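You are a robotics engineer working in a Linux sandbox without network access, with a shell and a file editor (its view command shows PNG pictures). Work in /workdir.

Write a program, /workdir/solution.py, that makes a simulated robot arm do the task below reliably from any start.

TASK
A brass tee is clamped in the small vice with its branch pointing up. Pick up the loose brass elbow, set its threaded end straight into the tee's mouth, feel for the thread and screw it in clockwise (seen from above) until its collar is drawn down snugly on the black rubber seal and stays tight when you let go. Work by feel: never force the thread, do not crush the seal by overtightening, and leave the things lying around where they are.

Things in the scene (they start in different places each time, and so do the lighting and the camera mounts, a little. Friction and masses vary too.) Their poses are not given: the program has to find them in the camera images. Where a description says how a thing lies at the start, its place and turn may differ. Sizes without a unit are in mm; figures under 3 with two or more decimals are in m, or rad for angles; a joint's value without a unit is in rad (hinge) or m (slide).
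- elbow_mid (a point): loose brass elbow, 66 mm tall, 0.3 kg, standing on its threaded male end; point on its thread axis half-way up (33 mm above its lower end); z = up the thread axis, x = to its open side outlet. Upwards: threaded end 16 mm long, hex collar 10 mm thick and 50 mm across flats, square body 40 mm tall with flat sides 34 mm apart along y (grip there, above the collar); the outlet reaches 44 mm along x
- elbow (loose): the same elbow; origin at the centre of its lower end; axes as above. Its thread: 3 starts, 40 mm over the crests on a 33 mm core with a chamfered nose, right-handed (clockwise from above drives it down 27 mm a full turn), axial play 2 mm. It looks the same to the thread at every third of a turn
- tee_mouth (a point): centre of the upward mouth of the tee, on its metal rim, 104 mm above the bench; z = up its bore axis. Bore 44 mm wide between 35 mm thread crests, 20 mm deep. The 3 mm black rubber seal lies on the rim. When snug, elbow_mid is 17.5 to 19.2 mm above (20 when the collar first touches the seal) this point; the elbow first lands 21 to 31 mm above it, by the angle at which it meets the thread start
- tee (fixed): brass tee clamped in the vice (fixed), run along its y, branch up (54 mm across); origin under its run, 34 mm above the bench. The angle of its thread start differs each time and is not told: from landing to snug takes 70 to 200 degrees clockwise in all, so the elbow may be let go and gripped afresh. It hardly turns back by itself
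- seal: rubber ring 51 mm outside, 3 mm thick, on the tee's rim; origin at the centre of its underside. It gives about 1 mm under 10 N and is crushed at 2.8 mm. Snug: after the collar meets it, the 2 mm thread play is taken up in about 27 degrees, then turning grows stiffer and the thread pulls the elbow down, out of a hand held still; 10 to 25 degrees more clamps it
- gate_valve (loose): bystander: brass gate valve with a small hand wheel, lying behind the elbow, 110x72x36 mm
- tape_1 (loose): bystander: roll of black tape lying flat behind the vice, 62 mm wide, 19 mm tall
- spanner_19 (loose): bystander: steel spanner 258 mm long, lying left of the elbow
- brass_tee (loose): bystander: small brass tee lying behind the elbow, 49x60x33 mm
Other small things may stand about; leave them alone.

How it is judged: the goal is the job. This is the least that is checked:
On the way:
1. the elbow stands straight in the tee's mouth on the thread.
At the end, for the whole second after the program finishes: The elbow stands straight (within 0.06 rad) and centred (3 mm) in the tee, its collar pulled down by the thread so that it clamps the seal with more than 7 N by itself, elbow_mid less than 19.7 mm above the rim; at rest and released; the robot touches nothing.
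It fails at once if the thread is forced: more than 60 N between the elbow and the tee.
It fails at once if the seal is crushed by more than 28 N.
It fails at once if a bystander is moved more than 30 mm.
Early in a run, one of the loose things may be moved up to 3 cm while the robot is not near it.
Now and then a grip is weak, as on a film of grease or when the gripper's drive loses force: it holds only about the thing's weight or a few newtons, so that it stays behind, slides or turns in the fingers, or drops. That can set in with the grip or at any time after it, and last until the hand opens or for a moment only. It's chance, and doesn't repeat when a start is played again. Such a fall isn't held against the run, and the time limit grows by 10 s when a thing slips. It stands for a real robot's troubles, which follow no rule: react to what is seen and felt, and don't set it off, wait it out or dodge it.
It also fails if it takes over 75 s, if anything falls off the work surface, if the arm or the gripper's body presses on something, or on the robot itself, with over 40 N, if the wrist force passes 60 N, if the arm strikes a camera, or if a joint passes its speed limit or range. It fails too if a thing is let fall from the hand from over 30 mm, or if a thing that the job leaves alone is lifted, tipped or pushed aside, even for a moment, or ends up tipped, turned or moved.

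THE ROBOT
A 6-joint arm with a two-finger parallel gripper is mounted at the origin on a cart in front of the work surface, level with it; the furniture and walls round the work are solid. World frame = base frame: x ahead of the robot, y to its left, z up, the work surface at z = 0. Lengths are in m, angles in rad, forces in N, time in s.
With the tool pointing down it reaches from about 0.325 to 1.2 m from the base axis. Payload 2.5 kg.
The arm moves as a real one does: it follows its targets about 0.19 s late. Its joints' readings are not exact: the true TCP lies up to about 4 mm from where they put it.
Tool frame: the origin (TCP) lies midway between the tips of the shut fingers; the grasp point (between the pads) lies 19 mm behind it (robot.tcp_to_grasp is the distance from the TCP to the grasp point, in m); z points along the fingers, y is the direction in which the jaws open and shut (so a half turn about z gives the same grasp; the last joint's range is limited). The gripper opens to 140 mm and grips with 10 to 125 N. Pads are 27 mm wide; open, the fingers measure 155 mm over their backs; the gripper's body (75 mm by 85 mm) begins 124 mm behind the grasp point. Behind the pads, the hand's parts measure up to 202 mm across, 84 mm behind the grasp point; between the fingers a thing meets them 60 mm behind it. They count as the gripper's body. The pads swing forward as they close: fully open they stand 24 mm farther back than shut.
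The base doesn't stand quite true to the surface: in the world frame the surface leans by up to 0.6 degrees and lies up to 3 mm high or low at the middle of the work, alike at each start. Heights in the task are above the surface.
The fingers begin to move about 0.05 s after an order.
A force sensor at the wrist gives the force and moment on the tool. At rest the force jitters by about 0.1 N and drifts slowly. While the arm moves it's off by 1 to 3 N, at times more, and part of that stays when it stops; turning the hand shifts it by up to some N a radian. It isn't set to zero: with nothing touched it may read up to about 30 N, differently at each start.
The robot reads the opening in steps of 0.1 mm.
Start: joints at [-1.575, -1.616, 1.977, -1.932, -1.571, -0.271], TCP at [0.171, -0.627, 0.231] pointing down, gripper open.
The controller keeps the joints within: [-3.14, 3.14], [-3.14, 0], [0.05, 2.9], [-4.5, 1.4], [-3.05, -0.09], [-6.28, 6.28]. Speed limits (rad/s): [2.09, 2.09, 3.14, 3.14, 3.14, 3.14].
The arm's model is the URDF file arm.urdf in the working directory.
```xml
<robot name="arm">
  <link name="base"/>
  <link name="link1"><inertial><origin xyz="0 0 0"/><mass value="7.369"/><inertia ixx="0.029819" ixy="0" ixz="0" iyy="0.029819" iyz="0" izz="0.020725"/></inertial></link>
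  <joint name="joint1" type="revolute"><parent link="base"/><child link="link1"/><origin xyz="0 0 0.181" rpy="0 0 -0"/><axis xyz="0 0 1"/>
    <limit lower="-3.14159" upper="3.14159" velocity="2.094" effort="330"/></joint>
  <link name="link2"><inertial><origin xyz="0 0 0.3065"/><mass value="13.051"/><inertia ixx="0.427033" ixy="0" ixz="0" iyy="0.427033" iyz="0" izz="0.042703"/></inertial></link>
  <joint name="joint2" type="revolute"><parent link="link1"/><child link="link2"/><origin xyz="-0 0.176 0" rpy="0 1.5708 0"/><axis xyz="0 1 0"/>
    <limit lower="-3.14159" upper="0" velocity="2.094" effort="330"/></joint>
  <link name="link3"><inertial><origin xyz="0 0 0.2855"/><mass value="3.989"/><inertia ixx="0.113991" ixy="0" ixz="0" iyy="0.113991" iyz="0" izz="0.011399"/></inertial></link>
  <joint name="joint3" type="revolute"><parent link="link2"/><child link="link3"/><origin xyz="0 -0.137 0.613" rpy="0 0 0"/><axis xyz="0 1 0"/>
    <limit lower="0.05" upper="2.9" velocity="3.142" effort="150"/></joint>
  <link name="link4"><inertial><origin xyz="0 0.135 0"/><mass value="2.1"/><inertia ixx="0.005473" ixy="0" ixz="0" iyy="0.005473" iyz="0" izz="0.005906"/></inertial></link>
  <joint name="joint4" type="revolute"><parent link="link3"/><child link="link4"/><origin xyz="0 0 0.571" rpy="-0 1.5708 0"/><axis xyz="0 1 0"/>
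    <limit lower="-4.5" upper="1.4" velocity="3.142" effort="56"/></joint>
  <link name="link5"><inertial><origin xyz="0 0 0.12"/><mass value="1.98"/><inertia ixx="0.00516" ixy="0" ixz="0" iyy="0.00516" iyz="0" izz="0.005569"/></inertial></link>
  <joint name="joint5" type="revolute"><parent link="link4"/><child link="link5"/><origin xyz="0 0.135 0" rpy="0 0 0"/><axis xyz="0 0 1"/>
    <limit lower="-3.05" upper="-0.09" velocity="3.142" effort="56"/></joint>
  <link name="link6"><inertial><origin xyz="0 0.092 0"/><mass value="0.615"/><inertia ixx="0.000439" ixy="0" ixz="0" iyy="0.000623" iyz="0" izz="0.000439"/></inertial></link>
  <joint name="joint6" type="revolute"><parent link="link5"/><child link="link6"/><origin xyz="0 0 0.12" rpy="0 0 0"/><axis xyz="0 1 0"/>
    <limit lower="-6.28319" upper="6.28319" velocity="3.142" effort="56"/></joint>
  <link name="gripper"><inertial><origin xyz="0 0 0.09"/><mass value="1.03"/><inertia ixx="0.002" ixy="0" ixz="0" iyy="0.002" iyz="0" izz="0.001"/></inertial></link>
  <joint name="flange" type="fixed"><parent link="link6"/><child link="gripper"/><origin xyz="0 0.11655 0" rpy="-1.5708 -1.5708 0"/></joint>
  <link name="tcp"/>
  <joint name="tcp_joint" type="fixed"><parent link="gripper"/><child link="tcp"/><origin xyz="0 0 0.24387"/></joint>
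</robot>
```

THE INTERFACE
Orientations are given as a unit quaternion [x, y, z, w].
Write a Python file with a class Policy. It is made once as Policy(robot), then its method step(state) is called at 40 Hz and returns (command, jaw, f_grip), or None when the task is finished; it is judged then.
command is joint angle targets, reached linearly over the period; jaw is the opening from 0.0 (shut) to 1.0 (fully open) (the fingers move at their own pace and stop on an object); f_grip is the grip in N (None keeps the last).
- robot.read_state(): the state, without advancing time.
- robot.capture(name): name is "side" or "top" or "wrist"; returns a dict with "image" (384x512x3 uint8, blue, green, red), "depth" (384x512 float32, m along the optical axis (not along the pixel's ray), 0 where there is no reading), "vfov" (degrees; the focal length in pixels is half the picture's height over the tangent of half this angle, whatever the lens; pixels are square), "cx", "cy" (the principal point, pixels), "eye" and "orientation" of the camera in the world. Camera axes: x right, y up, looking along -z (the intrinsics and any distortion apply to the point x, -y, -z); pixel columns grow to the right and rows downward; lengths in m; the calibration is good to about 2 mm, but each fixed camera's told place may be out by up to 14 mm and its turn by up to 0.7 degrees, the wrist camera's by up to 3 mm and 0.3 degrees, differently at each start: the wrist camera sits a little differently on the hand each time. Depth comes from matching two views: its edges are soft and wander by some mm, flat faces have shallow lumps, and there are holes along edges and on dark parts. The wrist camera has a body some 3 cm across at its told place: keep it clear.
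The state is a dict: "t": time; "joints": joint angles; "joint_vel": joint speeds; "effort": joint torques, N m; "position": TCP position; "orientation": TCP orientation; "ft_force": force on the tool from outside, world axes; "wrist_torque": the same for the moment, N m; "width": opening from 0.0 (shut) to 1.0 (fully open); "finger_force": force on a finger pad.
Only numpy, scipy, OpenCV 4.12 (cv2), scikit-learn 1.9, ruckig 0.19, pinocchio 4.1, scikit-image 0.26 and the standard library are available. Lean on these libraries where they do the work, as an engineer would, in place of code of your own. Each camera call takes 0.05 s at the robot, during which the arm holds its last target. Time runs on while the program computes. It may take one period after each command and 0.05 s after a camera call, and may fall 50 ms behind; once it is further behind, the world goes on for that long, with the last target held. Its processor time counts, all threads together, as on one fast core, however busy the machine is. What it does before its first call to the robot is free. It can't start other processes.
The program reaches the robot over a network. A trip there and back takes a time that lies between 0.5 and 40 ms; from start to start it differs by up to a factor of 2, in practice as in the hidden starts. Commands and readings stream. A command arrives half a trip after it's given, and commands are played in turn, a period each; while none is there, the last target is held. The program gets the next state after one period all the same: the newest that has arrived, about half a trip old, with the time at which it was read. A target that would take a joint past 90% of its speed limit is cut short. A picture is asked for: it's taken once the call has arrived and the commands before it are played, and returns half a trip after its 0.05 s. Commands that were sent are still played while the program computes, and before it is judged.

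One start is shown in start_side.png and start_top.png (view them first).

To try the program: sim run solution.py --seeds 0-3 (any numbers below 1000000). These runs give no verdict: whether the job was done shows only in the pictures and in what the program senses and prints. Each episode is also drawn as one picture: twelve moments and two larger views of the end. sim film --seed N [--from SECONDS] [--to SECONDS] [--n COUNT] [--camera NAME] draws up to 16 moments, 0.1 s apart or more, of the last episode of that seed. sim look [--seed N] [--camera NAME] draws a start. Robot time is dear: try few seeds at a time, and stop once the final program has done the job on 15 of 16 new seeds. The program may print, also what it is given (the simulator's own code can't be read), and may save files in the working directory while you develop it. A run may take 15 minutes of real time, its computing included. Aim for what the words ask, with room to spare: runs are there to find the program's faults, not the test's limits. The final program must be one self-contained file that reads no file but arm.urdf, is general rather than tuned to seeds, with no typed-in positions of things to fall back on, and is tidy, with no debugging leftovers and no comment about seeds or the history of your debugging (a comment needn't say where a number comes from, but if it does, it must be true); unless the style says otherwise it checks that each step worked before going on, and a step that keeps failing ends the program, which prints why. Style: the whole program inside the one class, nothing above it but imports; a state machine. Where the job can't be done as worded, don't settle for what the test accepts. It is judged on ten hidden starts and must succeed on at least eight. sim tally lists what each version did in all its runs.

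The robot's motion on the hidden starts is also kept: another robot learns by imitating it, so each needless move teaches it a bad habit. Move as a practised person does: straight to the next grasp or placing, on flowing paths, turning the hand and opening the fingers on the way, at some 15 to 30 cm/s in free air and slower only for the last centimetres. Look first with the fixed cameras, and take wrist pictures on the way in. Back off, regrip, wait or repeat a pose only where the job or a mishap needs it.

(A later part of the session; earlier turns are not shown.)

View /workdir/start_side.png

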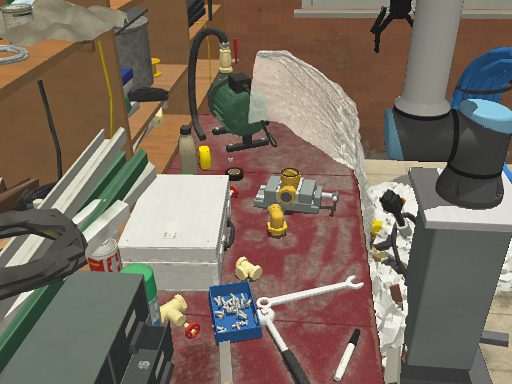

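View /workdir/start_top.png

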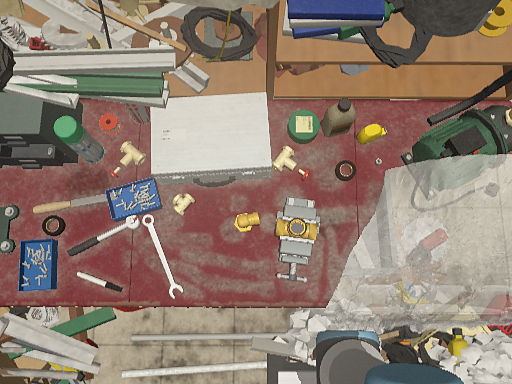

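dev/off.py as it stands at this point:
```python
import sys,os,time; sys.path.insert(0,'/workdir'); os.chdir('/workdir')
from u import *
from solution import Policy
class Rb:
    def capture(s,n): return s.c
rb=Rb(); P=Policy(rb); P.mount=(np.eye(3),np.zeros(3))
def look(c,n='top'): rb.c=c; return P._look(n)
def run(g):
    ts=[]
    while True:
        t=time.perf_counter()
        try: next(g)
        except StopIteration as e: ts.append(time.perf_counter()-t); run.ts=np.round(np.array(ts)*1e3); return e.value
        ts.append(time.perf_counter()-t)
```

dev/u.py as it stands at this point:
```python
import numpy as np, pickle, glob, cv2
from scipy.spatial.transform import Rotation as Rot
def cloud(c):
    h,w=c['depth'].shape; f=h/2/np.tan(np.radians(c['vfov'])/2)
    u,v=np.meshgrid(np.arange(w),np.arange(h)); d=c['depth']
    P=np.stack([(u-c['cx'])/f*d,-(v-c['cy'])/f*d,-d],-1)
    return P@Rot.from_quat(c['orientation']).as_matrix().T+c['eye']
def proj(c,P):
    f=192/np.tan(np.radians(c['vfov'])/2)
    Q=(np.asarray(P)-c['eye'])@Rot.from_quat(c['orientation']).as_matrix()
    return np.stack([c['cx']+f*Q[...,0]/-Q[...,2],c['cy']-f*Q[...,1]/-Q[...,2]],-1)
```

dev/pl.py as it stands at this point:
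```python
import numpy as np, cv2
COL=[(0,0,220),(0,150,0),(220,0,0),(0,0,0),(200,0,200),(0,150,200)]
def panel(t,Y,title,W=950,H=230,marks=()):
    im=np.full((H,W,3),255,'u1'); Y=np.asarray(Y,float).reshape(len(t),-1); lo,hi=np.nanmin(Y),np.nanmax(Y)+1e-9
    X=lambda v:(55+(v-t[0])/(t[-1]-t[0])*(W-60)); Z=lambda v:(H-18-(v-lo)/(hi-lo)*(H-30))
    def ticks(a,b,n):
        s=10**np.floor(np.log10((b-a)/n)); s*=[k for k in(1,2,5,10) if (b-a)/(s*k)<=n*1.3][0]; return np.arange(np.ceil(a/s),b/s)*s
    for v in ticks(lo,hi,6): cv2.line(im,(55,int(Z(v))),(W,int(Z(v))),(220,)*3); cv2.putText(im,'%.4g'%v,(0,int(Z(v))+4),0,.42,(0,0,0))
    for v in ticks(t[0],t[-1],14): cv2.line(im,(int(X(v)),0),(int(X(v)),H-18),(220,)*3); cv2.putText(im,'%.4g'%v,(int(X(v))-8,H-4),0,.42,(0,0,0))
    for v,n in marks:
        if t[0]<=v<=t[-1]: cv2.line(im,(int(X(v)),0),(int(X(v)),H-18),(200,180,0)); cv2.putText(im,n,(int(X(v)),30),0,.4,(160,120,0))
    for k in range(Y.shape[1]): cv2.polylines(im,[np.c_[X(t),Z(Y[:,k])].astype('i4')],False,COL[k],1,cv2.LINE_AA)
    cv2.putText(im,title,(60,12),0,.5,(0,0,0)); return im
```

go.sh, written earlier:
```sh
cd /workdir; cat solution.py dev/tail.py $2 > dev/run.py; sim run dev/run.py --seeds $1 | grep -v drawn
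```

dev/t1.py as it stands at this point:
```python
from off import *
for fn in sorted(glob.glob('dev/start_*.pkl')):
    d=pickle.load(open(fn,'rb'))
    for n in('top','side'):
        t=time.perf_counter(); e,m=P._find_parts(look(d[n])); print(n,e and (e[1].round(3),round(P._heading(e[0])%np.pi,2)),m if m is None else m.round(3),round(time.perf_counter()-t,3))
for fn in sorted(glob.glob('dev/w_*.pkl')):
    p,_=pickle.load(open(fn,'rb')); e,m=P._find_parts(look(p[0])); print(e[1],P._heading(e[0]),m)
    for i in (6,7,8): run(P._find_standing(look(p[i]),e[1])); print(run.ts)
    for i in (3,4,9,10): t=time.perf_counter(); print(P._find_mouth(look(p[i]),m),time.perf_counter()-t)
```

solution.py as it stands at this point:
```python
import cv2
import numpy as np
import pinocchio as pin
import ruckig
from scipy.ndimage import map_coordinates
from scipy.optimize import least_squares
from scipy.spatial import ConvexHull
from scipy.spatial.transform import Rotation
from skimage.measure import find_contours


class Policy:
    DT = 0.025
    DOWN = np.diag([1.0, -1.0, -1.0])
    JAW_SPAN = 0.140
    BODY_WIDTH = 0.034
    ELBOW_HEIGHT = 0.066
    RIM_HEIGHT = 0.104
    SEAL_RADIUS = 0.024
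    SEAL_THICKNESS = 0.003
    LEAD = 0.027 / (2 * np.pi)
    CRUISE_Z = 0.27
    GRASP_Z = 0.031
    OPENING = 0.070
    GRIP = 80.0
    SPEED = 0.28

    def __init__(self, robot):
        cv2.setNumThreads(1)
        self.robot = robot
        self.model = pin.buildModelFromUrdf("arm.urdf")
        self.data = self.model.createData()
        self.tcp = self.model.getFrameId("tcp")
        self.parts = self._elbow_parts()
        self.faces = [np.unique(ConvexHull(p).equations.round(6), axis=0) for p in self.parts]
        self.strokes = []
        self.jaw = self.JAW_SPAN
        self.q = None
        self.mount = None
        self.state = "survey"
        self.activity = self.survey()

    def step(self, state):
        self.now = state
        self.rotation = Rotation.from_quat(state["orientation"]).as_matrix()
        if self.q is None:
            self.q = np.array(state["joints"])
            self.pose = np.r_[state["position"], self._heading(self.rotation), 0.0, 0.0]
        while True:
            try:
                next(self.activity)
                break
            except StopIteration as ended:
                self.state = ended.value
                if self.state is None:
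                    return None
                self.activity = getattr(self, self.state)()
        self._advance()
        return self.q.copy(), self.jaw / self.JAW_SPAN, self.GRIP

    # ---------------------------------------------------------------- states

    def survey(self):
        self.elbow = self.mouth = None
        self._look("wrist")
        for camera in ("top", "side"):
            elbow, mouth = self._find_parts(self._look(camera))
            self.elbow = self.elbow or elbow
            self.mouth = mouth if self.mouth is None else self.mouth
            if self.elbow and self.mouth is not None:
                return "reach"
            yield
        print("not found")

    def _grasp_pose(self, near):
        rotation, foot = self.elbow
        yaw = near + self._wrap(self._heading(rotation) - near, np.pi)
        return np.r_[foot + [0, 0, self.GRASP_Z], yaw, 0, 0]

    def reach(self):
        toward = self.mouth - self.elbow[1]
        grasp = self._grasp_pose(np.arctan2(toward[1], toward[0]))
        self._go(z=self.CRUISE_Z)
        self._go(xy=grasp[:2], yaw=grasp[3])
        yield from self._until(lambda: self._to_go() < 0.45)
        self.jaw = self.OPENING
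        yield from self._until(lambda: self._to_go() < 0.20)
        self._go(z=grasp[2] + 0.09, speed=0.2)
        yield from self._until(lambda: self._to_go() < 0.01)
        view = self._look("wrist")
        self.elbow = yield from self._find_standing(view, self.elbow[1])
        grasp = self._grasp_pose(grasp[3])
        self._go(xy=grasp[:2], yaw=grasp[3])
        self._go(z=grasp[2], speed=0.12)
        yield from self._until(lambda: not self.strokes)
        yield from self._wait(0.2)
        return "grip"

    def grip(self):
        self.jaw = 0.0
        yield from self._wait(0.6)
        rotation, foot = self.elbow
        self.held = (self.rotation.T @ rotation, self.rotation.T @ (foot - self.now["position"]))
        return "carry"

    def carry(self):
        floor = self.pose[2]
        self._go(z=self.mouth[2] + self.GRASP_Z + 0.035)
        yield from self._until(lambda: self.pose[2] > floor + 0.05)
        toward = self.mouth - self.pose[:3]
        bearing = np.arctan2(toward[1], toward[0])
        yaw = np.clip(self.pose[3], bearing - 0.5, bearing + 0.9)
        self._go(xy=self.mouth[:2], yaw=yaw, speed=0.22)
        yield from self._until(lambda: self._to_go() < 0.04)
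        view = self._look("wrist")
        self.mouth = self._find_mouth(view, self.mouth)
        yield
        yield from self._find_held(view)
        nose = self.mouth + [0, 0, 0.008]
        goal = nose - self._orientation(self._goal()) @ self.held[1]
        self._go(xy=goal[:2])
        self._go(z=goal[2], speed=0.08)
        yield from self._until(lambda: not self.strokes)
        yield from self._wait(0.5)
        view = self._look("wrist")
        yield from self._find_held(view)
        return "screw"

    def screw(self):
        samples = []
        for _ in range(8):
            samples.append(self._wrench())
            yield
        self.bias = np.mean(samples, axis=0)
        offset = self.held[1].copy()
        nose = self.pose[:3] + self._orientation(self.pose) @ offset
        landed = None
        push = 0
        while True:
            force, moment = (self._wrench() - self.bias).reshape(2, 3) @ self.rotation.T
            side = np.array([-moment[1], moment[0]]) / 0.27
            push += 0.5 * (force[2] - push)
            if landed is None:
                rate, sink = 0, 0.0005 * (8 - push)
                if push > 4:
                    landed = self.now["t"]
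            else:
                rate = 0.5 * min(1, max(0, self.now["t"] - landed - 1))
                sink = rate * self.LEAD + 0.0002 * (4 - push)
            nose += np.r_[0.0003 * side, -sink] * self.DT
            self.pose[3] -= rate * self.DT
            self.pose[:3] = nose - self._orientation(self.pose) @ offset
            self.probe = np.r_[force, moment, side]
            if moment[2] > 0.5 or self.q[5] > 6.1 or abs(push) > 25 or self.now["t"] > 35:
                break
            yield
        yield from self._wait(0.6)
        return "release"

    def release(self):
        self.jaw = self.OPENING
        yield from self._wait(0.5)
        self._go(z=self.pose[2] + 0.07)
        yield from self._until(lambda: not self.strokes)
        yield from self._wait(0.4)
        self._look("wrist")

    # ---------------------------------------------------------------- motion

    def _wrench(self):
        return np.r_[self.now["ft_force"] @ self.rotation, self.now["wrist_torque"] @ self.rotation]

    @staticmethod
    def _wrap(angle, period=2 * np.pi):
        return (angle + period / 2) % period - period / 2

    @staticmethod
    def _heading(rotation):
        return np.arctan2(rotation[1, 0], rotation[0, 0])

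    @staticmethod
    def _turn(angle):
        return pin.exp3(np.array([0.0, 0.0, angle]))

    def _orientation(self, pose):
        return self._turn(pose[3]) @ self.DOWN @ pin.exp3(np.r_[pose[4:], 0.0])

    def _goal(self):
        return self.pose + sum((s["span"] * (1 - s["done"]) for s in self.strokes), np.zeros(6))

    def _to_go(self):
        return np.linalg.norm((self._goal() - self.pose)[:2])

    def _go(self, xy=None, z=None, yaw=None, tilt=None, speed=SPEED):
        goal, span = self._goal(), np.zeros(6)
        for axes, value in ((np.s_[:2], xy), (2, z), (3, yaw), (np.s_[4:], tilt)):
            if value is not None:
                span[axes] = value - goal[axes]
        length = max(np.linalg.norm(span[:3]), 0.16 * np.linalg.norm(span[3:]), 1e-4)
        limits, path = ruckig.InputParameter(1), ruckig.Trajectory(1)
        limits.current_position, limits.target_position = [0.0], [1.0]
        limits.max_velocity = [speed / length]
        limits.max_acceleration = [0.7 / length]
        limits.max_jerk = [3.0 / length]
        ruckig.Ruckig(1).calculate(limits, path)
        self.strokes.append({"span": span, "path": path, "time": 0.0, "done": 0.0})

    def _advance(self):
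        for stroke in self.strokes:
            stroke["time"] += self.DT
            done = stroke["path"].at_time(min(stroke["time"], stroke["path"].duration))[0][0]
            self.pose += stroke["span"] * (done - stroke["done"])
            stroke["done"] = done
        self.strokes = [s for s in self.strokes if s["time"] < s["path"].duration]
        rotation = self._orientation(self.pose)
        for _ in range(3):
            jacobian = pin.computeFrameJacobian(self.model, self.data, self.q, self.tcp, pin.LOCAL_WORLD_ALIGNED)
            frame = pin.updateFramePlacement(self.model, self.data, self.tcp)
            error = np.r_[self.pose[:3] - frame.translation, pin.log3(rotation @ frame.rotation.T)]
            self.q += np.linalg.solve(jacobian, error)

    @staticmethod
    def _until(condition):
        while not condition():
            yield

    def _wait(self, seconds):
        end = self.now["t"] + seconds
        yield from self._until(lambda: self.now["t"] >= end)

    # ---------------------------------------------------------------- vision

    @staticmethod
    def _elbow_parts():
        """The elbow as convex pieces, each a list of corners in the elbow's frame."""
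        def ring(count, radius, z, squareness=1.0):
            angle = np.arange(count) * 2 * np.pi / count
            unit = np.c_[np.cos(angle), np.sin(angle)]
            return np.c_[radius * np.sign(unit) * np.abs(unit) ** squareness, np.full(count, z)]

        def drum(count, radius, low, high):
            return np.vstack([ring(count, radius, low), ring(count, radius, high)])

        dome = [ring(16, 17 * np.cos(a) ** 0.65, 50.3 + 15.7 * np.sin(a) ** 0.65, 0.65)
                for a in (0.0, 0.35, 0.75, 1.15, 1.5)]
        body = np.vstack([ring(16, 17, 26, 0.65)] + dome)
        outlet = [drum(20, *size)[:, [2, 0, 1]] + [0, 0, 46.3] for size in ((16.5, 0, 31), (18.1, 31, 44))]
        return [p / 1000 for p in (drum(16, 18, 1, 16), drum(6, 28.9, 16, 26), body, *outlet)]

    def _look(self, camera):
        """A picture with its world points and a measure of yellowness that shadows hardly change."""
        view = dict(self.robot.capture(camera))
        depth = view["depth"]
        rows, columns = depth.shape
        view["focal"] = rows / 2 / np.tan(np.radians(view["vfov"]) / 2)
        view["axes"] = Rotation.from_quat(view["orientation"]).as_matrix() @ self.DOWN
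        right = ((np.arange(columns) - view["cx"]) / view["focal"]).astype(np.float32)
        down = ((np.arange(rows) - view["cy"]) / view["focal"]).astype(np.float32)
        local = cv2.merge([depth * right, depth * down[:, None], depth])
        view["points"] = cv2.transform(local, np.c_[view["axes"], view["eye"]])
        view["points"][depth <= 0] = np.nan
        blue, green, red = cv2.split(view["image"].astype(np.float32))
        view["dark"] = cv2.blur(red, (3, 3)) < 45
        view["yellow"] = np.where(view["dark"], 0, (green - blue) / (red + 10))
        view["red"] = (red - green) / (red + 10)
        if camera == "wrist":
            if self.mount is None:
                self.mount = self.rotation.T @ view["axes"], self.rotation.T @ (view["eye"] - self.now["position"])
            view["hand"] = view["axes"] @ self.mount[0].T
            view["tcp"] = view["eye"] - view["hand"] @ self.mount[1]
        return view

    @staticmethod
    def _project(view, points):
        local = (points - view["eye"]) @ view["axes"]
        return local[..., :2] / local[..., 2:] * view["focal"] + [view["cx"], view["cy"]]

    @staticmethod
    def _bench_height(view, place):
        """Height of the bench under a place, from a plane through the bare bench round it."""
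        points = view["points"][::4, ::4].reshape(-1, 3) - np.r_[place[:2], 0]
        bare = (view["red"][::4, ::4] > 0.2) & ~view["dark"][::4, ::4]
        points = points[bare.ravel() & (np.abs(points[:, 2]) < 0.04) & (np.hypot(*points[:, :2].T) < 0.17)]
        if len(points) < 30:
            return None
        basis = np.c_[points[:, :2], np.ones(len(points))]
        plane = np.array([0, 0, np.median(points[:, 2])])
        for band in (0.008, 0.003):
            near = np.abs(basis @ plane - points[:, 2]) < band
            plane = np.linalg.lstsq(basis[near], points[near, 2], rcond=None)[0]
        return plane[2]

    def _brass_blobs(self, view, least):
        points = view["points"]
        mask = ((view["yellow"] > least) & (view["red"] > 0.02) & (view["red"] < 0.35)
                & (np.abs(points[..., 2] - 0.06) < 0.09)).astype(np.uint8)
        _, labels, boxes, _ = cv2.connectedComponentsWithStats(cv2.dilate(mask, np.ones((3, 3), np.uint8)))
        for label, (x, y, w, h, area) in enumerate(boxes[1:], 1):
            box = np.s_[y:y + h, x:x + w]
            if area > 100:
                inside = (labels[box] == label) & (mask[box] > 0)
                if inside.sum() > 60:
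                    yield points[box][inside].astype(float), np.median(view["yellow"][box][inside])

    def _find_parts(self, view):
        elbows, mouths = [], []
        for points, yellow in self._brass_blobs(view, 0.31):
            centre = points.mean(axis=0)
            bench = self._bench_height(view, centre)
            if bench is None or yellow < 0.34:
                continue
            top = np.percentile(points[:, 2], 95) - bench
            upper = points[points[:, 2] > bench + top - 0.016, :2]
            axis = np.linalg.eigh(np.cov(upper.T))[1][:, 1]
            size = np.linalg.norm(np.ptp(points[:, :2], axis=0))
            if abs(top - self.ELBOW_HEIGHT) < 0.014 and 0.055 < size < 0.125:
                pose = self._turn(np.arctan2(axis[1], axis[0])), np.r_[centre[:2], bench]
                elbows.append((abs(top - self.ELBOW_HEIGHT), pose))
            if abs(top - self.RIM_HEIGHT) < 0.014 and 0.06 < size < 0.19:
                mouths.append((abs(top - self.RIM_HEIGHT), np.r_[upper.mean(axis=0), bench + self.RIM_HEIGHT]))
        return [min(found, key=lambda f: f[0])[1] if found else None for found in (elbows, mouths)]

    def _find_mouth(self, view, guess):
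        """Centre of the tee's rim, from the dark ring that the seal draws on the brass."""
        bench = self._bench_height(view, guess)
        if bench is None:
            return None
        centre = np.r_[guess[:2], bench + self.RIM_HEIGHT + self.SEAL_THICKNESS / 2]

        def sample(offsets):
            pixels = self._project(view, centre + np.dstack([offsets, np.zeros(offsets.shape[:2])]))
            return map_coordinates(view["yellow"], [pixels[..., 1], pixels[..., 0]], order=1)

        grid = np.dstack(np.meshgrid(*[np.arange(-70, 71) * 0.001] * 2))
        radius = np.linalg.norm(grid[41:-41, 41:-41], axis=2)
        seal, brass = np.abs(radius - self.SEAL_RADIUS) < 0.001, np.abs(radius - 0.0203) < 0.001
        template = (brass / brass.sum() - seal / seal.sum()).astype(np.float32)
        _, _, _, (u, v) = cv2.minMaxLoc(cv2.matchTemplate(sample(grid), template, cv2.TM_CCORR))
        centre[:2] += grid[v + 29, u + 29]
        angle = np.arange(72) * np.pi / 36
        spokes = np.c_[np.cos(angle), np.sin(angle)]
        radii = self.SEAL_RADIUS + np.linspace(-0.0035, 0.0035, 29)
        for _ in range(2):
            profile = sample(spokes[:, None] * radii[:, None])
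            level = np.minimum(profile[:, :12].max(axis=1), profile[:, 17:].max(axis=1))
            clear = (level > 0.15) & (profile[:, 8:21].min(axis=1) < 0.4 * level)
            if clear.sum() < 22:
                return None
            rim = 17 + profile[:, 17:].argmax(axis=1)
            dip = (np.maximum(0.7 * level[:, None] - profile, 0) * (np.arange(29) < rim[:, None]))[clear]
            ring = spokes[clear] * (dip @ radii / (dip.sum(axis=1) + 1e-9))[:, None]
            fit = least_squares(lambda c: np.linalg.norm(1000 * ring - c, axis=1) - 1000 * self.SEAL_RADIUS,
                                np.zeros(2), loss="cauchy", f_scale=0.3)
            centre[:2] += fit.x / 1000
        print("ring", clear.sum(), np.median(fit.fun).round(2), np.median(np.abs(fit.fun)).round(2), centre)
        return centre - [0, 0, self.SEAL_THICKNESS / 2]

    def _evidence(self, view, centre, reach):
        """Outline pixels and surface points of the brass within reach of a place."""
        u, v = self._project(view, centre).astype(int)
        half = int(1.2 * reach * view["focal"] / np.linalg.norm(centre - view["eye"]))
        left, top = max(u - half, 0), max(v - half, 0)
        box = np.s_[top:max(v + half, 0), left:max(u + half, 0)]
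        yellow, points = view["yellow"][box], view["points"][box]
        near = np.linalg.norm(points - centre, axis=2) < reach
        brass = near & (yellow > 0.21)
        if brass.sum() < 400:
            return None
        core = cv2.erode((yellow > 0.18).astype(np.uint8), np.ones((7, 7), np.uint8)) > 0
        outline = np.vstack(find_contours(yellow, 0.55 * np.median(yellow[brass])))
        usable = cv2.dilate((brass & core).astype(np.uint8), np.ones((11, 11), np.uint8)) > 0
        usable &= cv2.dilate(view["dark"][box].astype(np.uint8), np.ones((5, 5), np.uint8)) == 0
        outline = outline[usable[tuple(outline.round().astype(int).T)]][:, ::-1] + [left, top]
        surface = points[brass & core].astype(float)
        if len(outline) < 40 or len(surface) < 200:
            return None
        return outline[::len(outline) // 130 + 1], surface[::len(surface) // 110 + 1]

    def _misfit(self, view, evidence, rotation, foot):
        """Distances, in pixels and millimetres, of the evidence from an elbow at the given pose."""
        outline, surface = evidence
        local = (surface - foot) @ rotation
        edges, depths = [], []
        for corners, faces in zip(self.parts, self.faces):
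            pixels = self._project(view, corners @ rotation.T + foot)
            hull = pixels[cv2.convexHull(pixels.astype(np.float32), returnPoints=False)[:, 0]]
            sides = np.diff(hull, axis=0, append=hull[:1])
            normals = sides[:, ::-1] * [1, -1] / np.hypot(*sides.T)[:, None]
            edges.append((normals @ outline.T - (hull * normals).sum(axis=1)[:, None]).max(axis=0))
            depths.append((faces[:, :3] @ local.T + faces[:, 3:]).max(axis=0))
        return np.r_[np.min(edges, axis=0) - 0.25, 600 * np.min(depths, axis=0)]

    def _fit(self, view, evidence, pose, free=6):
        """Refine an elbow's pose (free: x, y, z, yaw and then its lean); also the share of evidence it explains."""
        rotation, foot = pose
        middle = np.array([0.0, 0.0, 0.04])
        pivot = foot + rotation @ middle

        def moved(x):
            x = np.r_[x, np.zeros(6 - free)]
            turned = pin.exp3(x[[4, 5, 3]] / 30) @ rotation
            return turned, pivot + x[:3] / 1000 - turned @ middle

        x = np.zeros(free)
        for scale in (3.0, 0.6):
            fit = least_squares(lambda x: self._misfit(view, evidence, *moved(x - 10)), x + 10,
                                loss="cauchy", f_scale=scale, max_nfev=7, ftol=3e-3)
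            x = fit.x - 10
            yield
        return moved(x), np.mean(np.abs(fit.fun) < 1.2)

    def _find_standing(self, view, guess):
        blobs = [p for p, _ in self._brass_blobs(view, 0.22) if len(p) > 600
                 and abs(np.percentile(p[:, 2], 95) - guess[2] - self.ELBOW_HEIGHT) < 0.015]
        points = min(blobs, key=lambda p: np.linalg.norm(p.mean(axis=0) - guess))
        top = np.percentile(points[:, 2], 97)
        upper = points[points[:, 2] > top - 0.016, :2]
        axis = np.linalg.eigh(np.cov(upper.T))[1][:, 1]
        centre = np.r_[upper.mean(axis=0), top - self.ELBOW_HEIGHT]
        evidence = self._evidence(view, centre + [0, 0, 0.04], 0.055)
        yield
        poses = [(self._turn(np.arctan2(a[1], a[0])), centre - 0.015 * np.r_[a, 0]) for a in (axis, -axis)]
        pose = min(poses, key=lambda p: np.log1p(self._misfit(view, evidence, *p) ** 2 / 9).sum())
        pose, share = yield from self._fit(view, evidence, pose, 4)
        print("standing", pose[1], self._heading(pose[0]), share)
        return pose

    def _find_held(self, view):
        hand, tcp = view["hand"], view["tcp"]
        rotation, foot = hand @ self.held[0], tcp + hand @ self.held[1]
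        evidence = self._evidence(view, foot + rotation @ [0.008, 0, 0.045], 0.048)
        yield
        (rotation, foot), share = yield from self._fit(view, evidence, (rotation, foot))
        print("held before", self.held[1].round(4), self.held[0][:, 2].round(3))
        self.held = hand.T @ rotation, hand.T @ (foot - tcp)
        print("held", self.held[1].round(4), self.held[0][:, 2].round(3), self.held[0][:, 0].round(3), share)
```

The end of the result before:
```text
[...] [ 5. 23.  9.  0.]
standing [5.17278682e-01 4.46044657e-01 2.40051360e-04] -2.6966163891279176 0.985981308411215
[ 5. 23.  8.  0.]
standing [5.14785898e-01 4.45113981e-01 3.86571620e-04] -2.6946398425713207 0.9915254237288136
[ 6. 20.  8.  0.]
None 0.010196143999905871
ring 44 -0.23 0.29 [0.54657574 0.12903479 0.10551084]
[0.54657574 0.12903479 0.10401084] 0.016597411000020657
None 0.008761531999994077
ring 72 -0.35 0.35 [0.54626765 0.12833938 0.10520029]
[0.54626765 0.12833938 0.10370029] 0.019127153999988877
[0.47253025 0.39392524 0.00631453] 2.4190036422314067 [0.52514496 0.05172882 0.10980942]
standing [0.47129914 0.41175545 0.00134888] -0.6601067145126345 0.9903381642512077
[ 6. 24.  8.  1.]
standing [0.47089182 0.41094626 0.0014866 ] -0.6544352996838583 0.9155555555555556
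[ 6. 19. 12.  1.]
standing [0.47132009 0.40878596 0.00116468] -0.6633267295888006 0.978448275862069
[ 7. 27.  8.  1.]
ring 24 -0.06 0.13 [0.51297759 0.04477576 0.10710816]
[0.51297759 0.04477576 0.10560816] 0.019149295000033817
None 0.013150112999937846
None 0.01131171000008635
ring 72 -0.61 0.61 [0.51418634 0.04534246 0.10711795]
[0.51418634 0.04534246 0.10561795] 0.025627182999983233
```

```bash
cd /workdir; python - <<'E'
s=open('/workdir/solution.py').read()
s=s.replace("if bench is None or yellow < 0.34:","if bench is None or not 0.34 < yellow < 0.62:").replace("SEAL_RADIUS = 0.024","SEAL_RADIUS = 0.0236")
open('/workdir/solution.py','w').write(s)
E
cd dev; cat > t2.py <<'E'
from off import *
for fn in sorted(glob.glob('dev/start_*.pkl')):
    d=pickle.load(open(fn,'rb'))
    for n in('top','side'):
        print(n,[(p.mean(0).round(2).tolist(),len(p),round(float(y),2)) for p,y in P._brass_blobs(look(d[n]),.31) if y>.33])
E
python t2.py; cat > p1.py <<'E'
import sys; from u import *; from pl import *
ims=[]
for fn in sys.argv[1:]:
    d=pickle.load(open(fn,'rb')); L=d['log']; marks=[(b['t'],str(b['state'])) for a,b in zip(L,L[1:]) if a['state']!=b['state']]
    i0=[i for i,l in enumerate(L) if l['state'] in('screw','land')][0]; L=[l for l in L[i0:] if l['state'] not in('release',None,'check','withdraw')]
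    g=lambda k:np.array([l[k] for l in L]); t=g('t'); R=Rot.from_quat(g('orientation')); M=R.as_matrix(); yaw=np.unwrap(np.arctan2(M[:,1,0],M[:,0,0]))
    nose=g('position')+R.apply(d['held'][1])-d['mouth']; pr=g('probe'); turn=np.degrees(yaw[0]-yaw)
    W=950 if len(sys.argv)<4 else 640
    pp=lambda Y,n:panel(t,Y,n,W,190,marks)
    ims.append(np.vstack([pp(np.c_[nose[:,2]*1e3+33,(nose[:,2]+g('pose')[:,2]-g('position')[:,2])*1e3+33],'mid z '+fn[-12:]),pp(turn,'turn'),pp(nose[:,2]*1e3+33+turn*.075,'z+lead'),pp(pr[:,2],'Fz'),pp(pr[:,5],'Tz'),pp(np.c_[pr[:,6:8],pr[:,:2]],'side(M) rg, F bk'),pp(nose[:,:2]*1e3,'xy'),pp(g('width')*140,'w')]))
cv2.imwrite('a.png',np.hstack(ims))
E
bash go.sh 0-1; python p1.py r_*.pkl
```

View /workdir/dev/a.png

```text
top [([0.83, -0.12, 0.05], 406, 0.67), ([0.56, 0.03, 0.09], 554, 0.42), ([0.55, 0.31, 0.06], 384, 0.41)]
side [([0.82, -0.1, 0.01], 262, 0.79), ([0.56, 0.05, 0.06], 392, 0.46), ([0.53, 0.33, 0.02], 369, 0.48)]
top [([0.83, -0.13, 0.05], 389, 0.66), ([0.56, 0.05, 0.08], 484, 0.41), ([0.52, 0.26, 0.05], 365, 0.41)]
side [([0.83, -0.1, 0.05], 220, 0.77), ([0.56, 0.09, 0.09], 381, 0.43), ([0.52, 0.28, 0.05], 482, 0.44)]
top [([0.84, -0.12, 0.04], 388, 0.68), ([0.52, 0.05, 0.08], 501, 0.43), ([0.47, 0.39, 0.05], 368, 0.42)]
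side [([0.84, -0.09, 0.02], 233, 0.83), ([0.53, 0.07, 0.06], 380, 0.48), ([0.48, 0.41, 0.02], 560, 0.5)]
top [([0.81, -0.1, 0.04], 400, 0.68), ([0.53, 0.14, 0.07], 502, 0.41), ([0.47, 0.46, 0.04], 366, 0.41)]
side [([0.82, -0.11, 0.03], 264, 0.76), ([0.54, 0.14, 0.08], 450, 0.42), ([0.48, 0.45, 0.04], 630, 0.43)]
top [([0.81, -0.11, 0.02], 237, 0.71), ([0.47, 0.13, 0.06], 501, 0.44), ([0.45, 0.36, 0.03], 375, 0.44)]
side [([0.83, -0.11, 0.02], 251, 0.77), ([0.48, 0.14, 0.07], 428, 0.41), ([0.47, 0.35, 0.03], 507, 0.44)]
top [([0.82, -0.12, 0.02], 224, 0.7), ([0.53, 0.26, 0.04], 264, 0.45), ([0.49, 0.08, 0.07], 489, 0.45)]
side [([0.83, -0.1, 0.03], 217, 0.72), ([0.5, 0.09, 0.07], 424, 0.47), ([0.54, 0.27, 0.03], 473, 0.48)]
top [([0.82, -0.12, 0.05], 243, 0.6), ([0.64, 0.04, 0.09], 469, 0.39), ([0.4, 0.2, 0.05], 355, 0.41)]
side [([0.82, -0.09, 0.04], 201, 0.78), ([0.64, 0.07, 0.08], 369, 0.46), ([0.41, 0.23, 0.04], 435, 0.47)]
top [([0.83, -0.12, 0.04], 396, 0.7), ([0.51, 0.28, 0.04], 354, 0.44), ([0.49, -0.0, 0.08], 386, 0.44)]
side [([0.83, -0.09, 0.03], 240, 0.76), ([0.5, 0.01, 0.08], 343, 0.36), ([0.51, 0.29, 0.04], 476, 0.43)]
seed 0: ran (24.67 s)
  peaks (forces smoothed over 0.04 s; joint_speed as a share of its limit): {'wrist_N': 16.03, 'joint_speed': 0.36}
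  printed:
    0.00 reach
    standing [0.54399762 0.29506129 0.00190284] 1.2185655956012698 0.9900990099009901
    5.67 grip
    6.28 carry
    ring 72 0.03 0.09 [0.56621589 0.03207071 0.10715316]
    held before [0.0003 0.0004 0.0315] [-0.001 -0.001 -1.   ]
    held [-0.0009  0.0001  0.0324] [ 0.032  0.015 -0.999] [-0.999 -0.005 -0.033] 0.9950248756218906
    held before [-0.0009  0.0001  0.0324] [ 0.032  0.015 -0.999]
    held [0.0001 0.0005 0.032 ] [ 0.013 -0.003 -1.   ] [-1.     0.008 -0.013] 0.9360730593607306
    9.62 screw
    21.49 release
    23.32 None
    /workdir/dev/r_16800275901.pkl cpu max 0.114
seed 1: ran (24.9 s)
  peaks (forces smoothed over 0.04 s; joint_speed as a share of its limit): {'wrist_N': 14.42, 'joint_speed': 0.43}
  printed:
    0.00 reach
    standing [5.19796362e-01 4.42827327e-01 4.87620353e-04] -2.6949726558590252 0.9414414414414415
    6.00 grip
    6.60 carry
    ring 59 0.09 0.1 [0.54787651 0.1261669  0.10512811]
    held before [0.0006 0.     0.0315] [-0.001 -0.    -1.   ]
    held [ 0.0014 -0.0022  0.0317] [-0.005  0.004 -1.   ] [ 1.     0.    -0.005] 0.8421052631578947
    held before [ 0.0014 -0.0022  0.0317] [-0.005  0.004 -1.   ]
    held [ 0.0011 -0.0009  0.032 ] [-0.002 -0.017 -1.   ] [ 1.    -0.013 -0.002] 0.7884615384615384
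    9.98 screw
    21.71 release
    23.53 None
    /workdir/dev/r_16800333498.pkl cpu max 0.122
2 run
```

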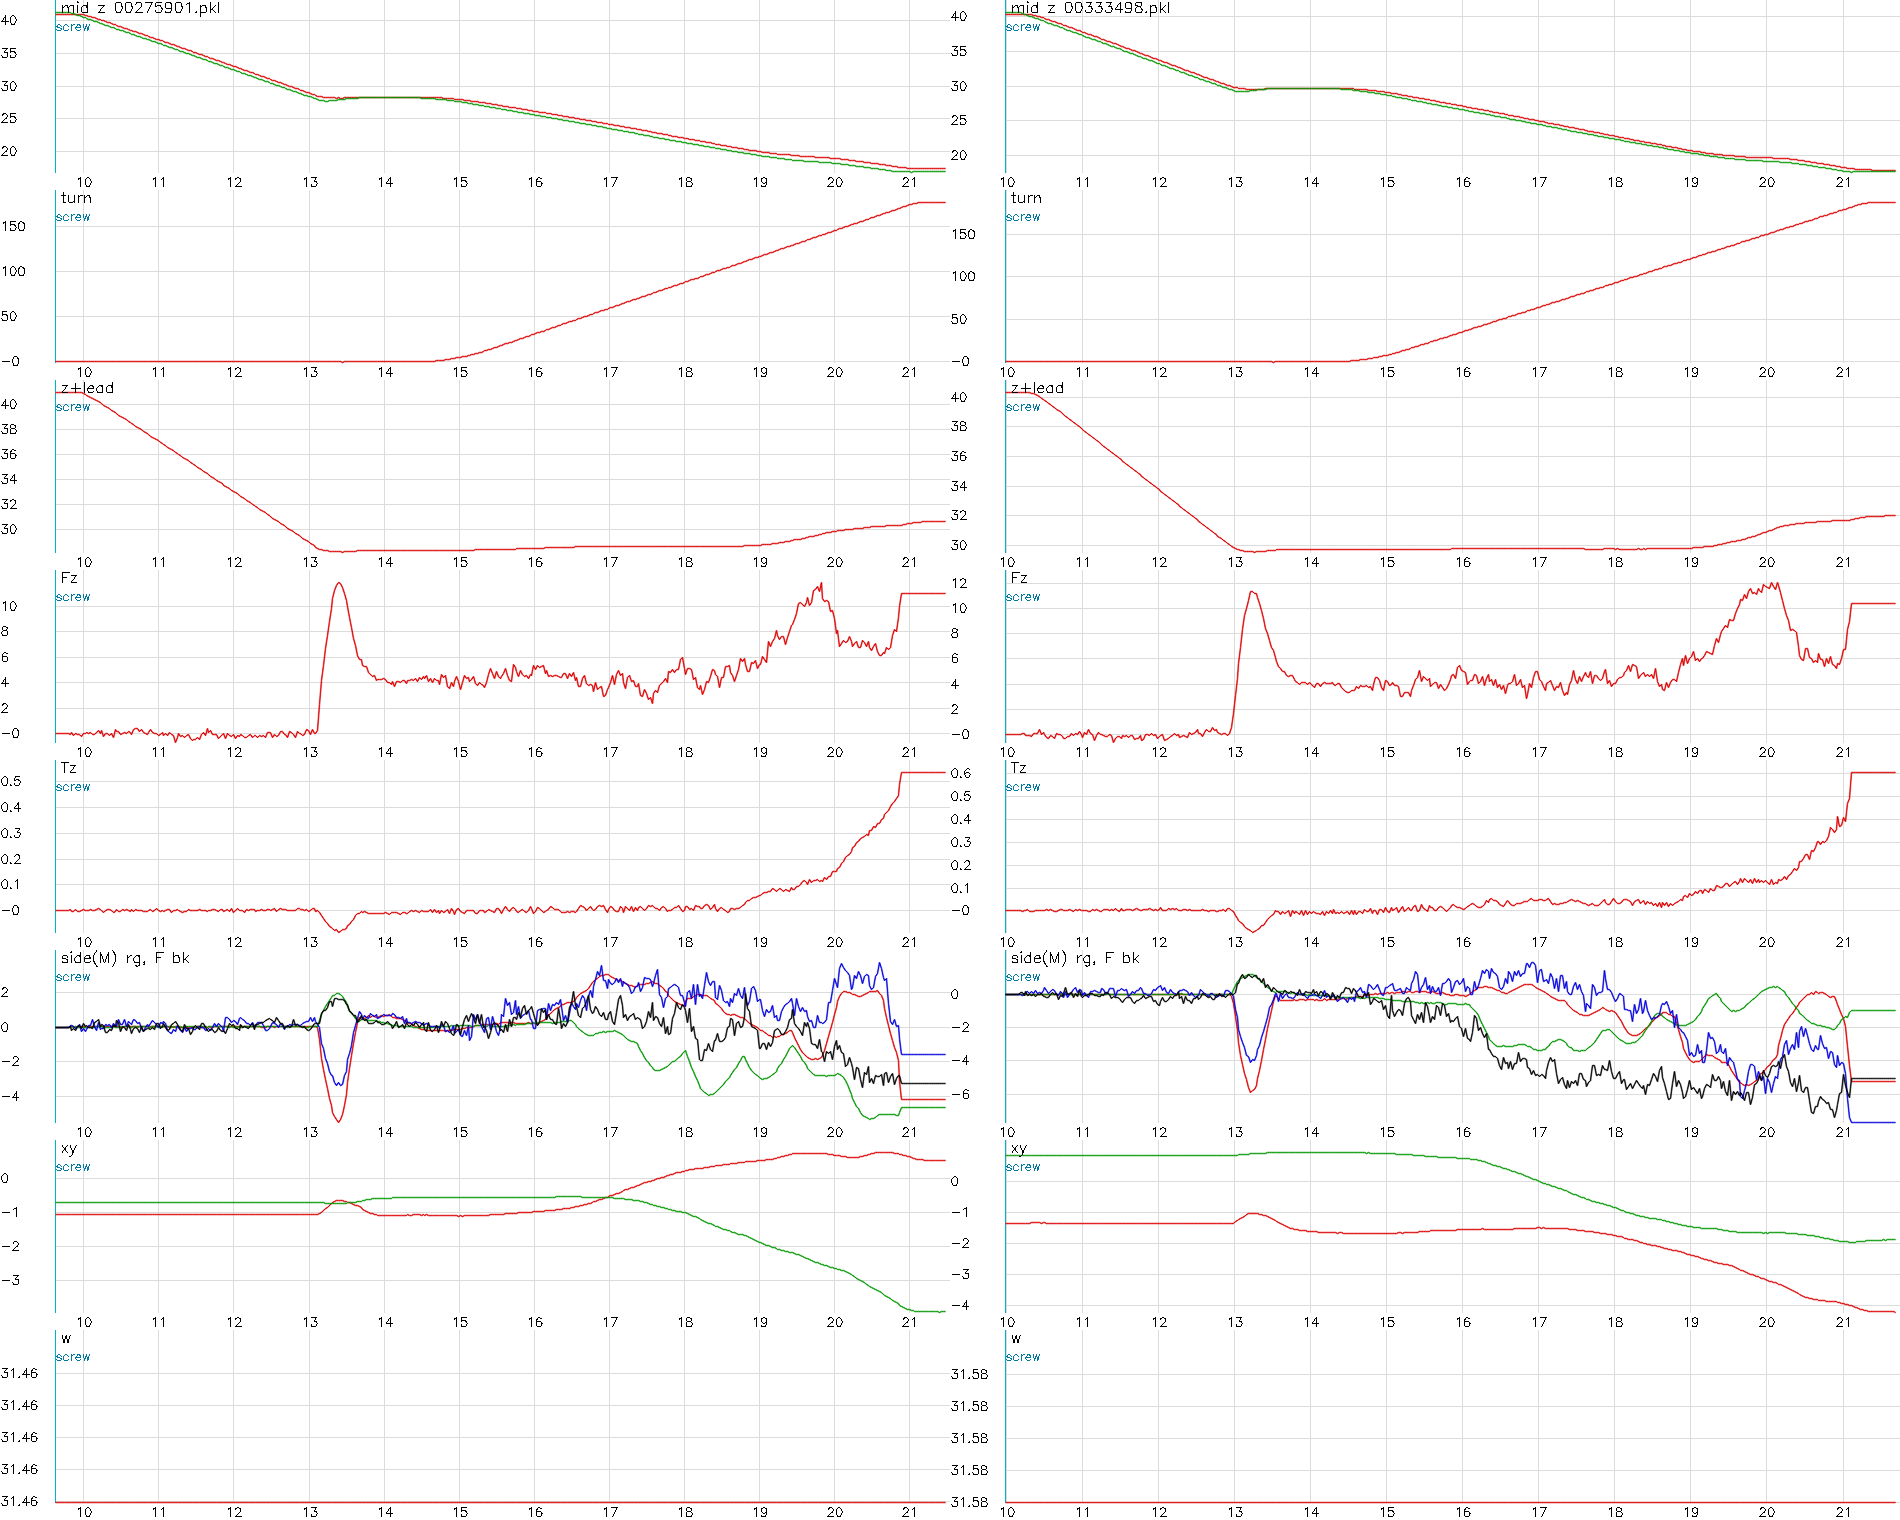

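```bash
cd /workdir/dev; cat > ov.py <<'E'
from off import *
def overlay(c,v,pose,ev=None,S=160,K=3):
    im=cv2.resize(c['image'],None,fx=K,fy=K,interpolation=cv2.INTER_CUBIC); o=(K-1)/2
    for q in P.parts:
        cv2.polylines(im,[cv2.convexHull((P._project(v,q@pose[0].T+pose[1])*K+o).astype('i4'))],True,(255,0,0))
    if ev:
        for q in ev[0]: cv2.circle(im,tuple((q*K+o).astype(int)),1,(0,255,0))
        for q in P._project(v,ev[1]): cv2.circle(im,tuple((q*K+o).astype(int)),1,(0,0,255))
    return cv2.getRectSubPix(im,(S*K,S*K),tuple(np.clip(P._project(v,pose[1]+pose[0]@[.008,0,.04]),0,[511,383])*K))
E
cat > t3.py <<'E'
from ov import *
from pl import *
rows=[];pl=[]
for fn in sorted(glob.glob('dev/r_*.pkl')):
    d=pickle.load(open(fn,'rb')); P.mount=None; w=[c for c in d['pics'] if c['name']=='wrist']
    P.now=w[0]['st']; P.rotation=Rot.from_quat(P.now['orientation']).as_matrix(); look(w[0],'wrist'); r=[]
    for c in w[2:]:
        v=look(c,'wrist'); h=d['held']; pose=(v['hand']@h[0],v['tcp']+v['hand']@h[1]-[0,0,.07*(c is w[-1])])
        ev=P._evidence(v,pose[1]+pose[0]@[.008,0,.045],.048); pose,sh=run(P._fit(v,ev,pose)); print((pose[1]-d['mouth']).round(4),pose[0][:,2].round(3),sh,run.ts)
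        r.append(overlay(c,v,pose,ev,200))
    rows.append(np.hstack(r))
    L=[l for l in d['log'] if l['t']>18]; g=lambda k:np.array([l[k] for l in L]); t=g('t')
    pl.append(np.vstack([panel(t,g('ft_force')[:,2],'Fz',900,160),panel(t,g('wrist_torque')[:,2],'Tz',900,200),panel(t,np.minimum(g('position')[:,2]+h[1][2]*-1-d['mouth'][2]+.033,.022)*1e3,'z',900,160)]))
    print([(round(l['t'],2),round(l['cpu'],3)) for l in d['log'] if l['cpu']>.02])
cv2.imwrite('dev/a.png',np.vstack(rows+[np.hstack(pl)]))
E
OMP_NUM_THREADS=1 python t3.py
```

View /workdir/dev/a.png

```text
[-0.0045  0.079   0.0402] [-0.024 -0.025  0.999] 0.9950248756218906 [30. 17.  0.]
[-0.0011 -0.0007  0.008 ] [-0.001 -0.013  1.   ] 0.9360730593607306 [18. 18.  0.]
[ 0.0008 -0.004  -0.0154] [-0.013  0.012  1.   ] 0.8663594470046083 [17. 17.  0.]
[(0.0, 0.114), (4.12, 0.023), (4.2, 0.023), (8.07, 0.028), (9.48, 0.02)]
[-0.0173  0.0956  0.0276] [0.    0.007 1.   ] 0.8421052631578947 [18. 24.  0.]
[ 0.0017 -0.0013  0.0074] [-0.041  0.036  0.999] 0.7307692307692307 [24. 23.  0.]
[-0.0042 -0.0006 -0.0153] [-0.022 -0.02   1.   ] 0.875 [23. 17.  0.]
[(0.0, 0.122), (4.52, 0.02), (8.55, 0.027), (9.84, 0.027)]
```

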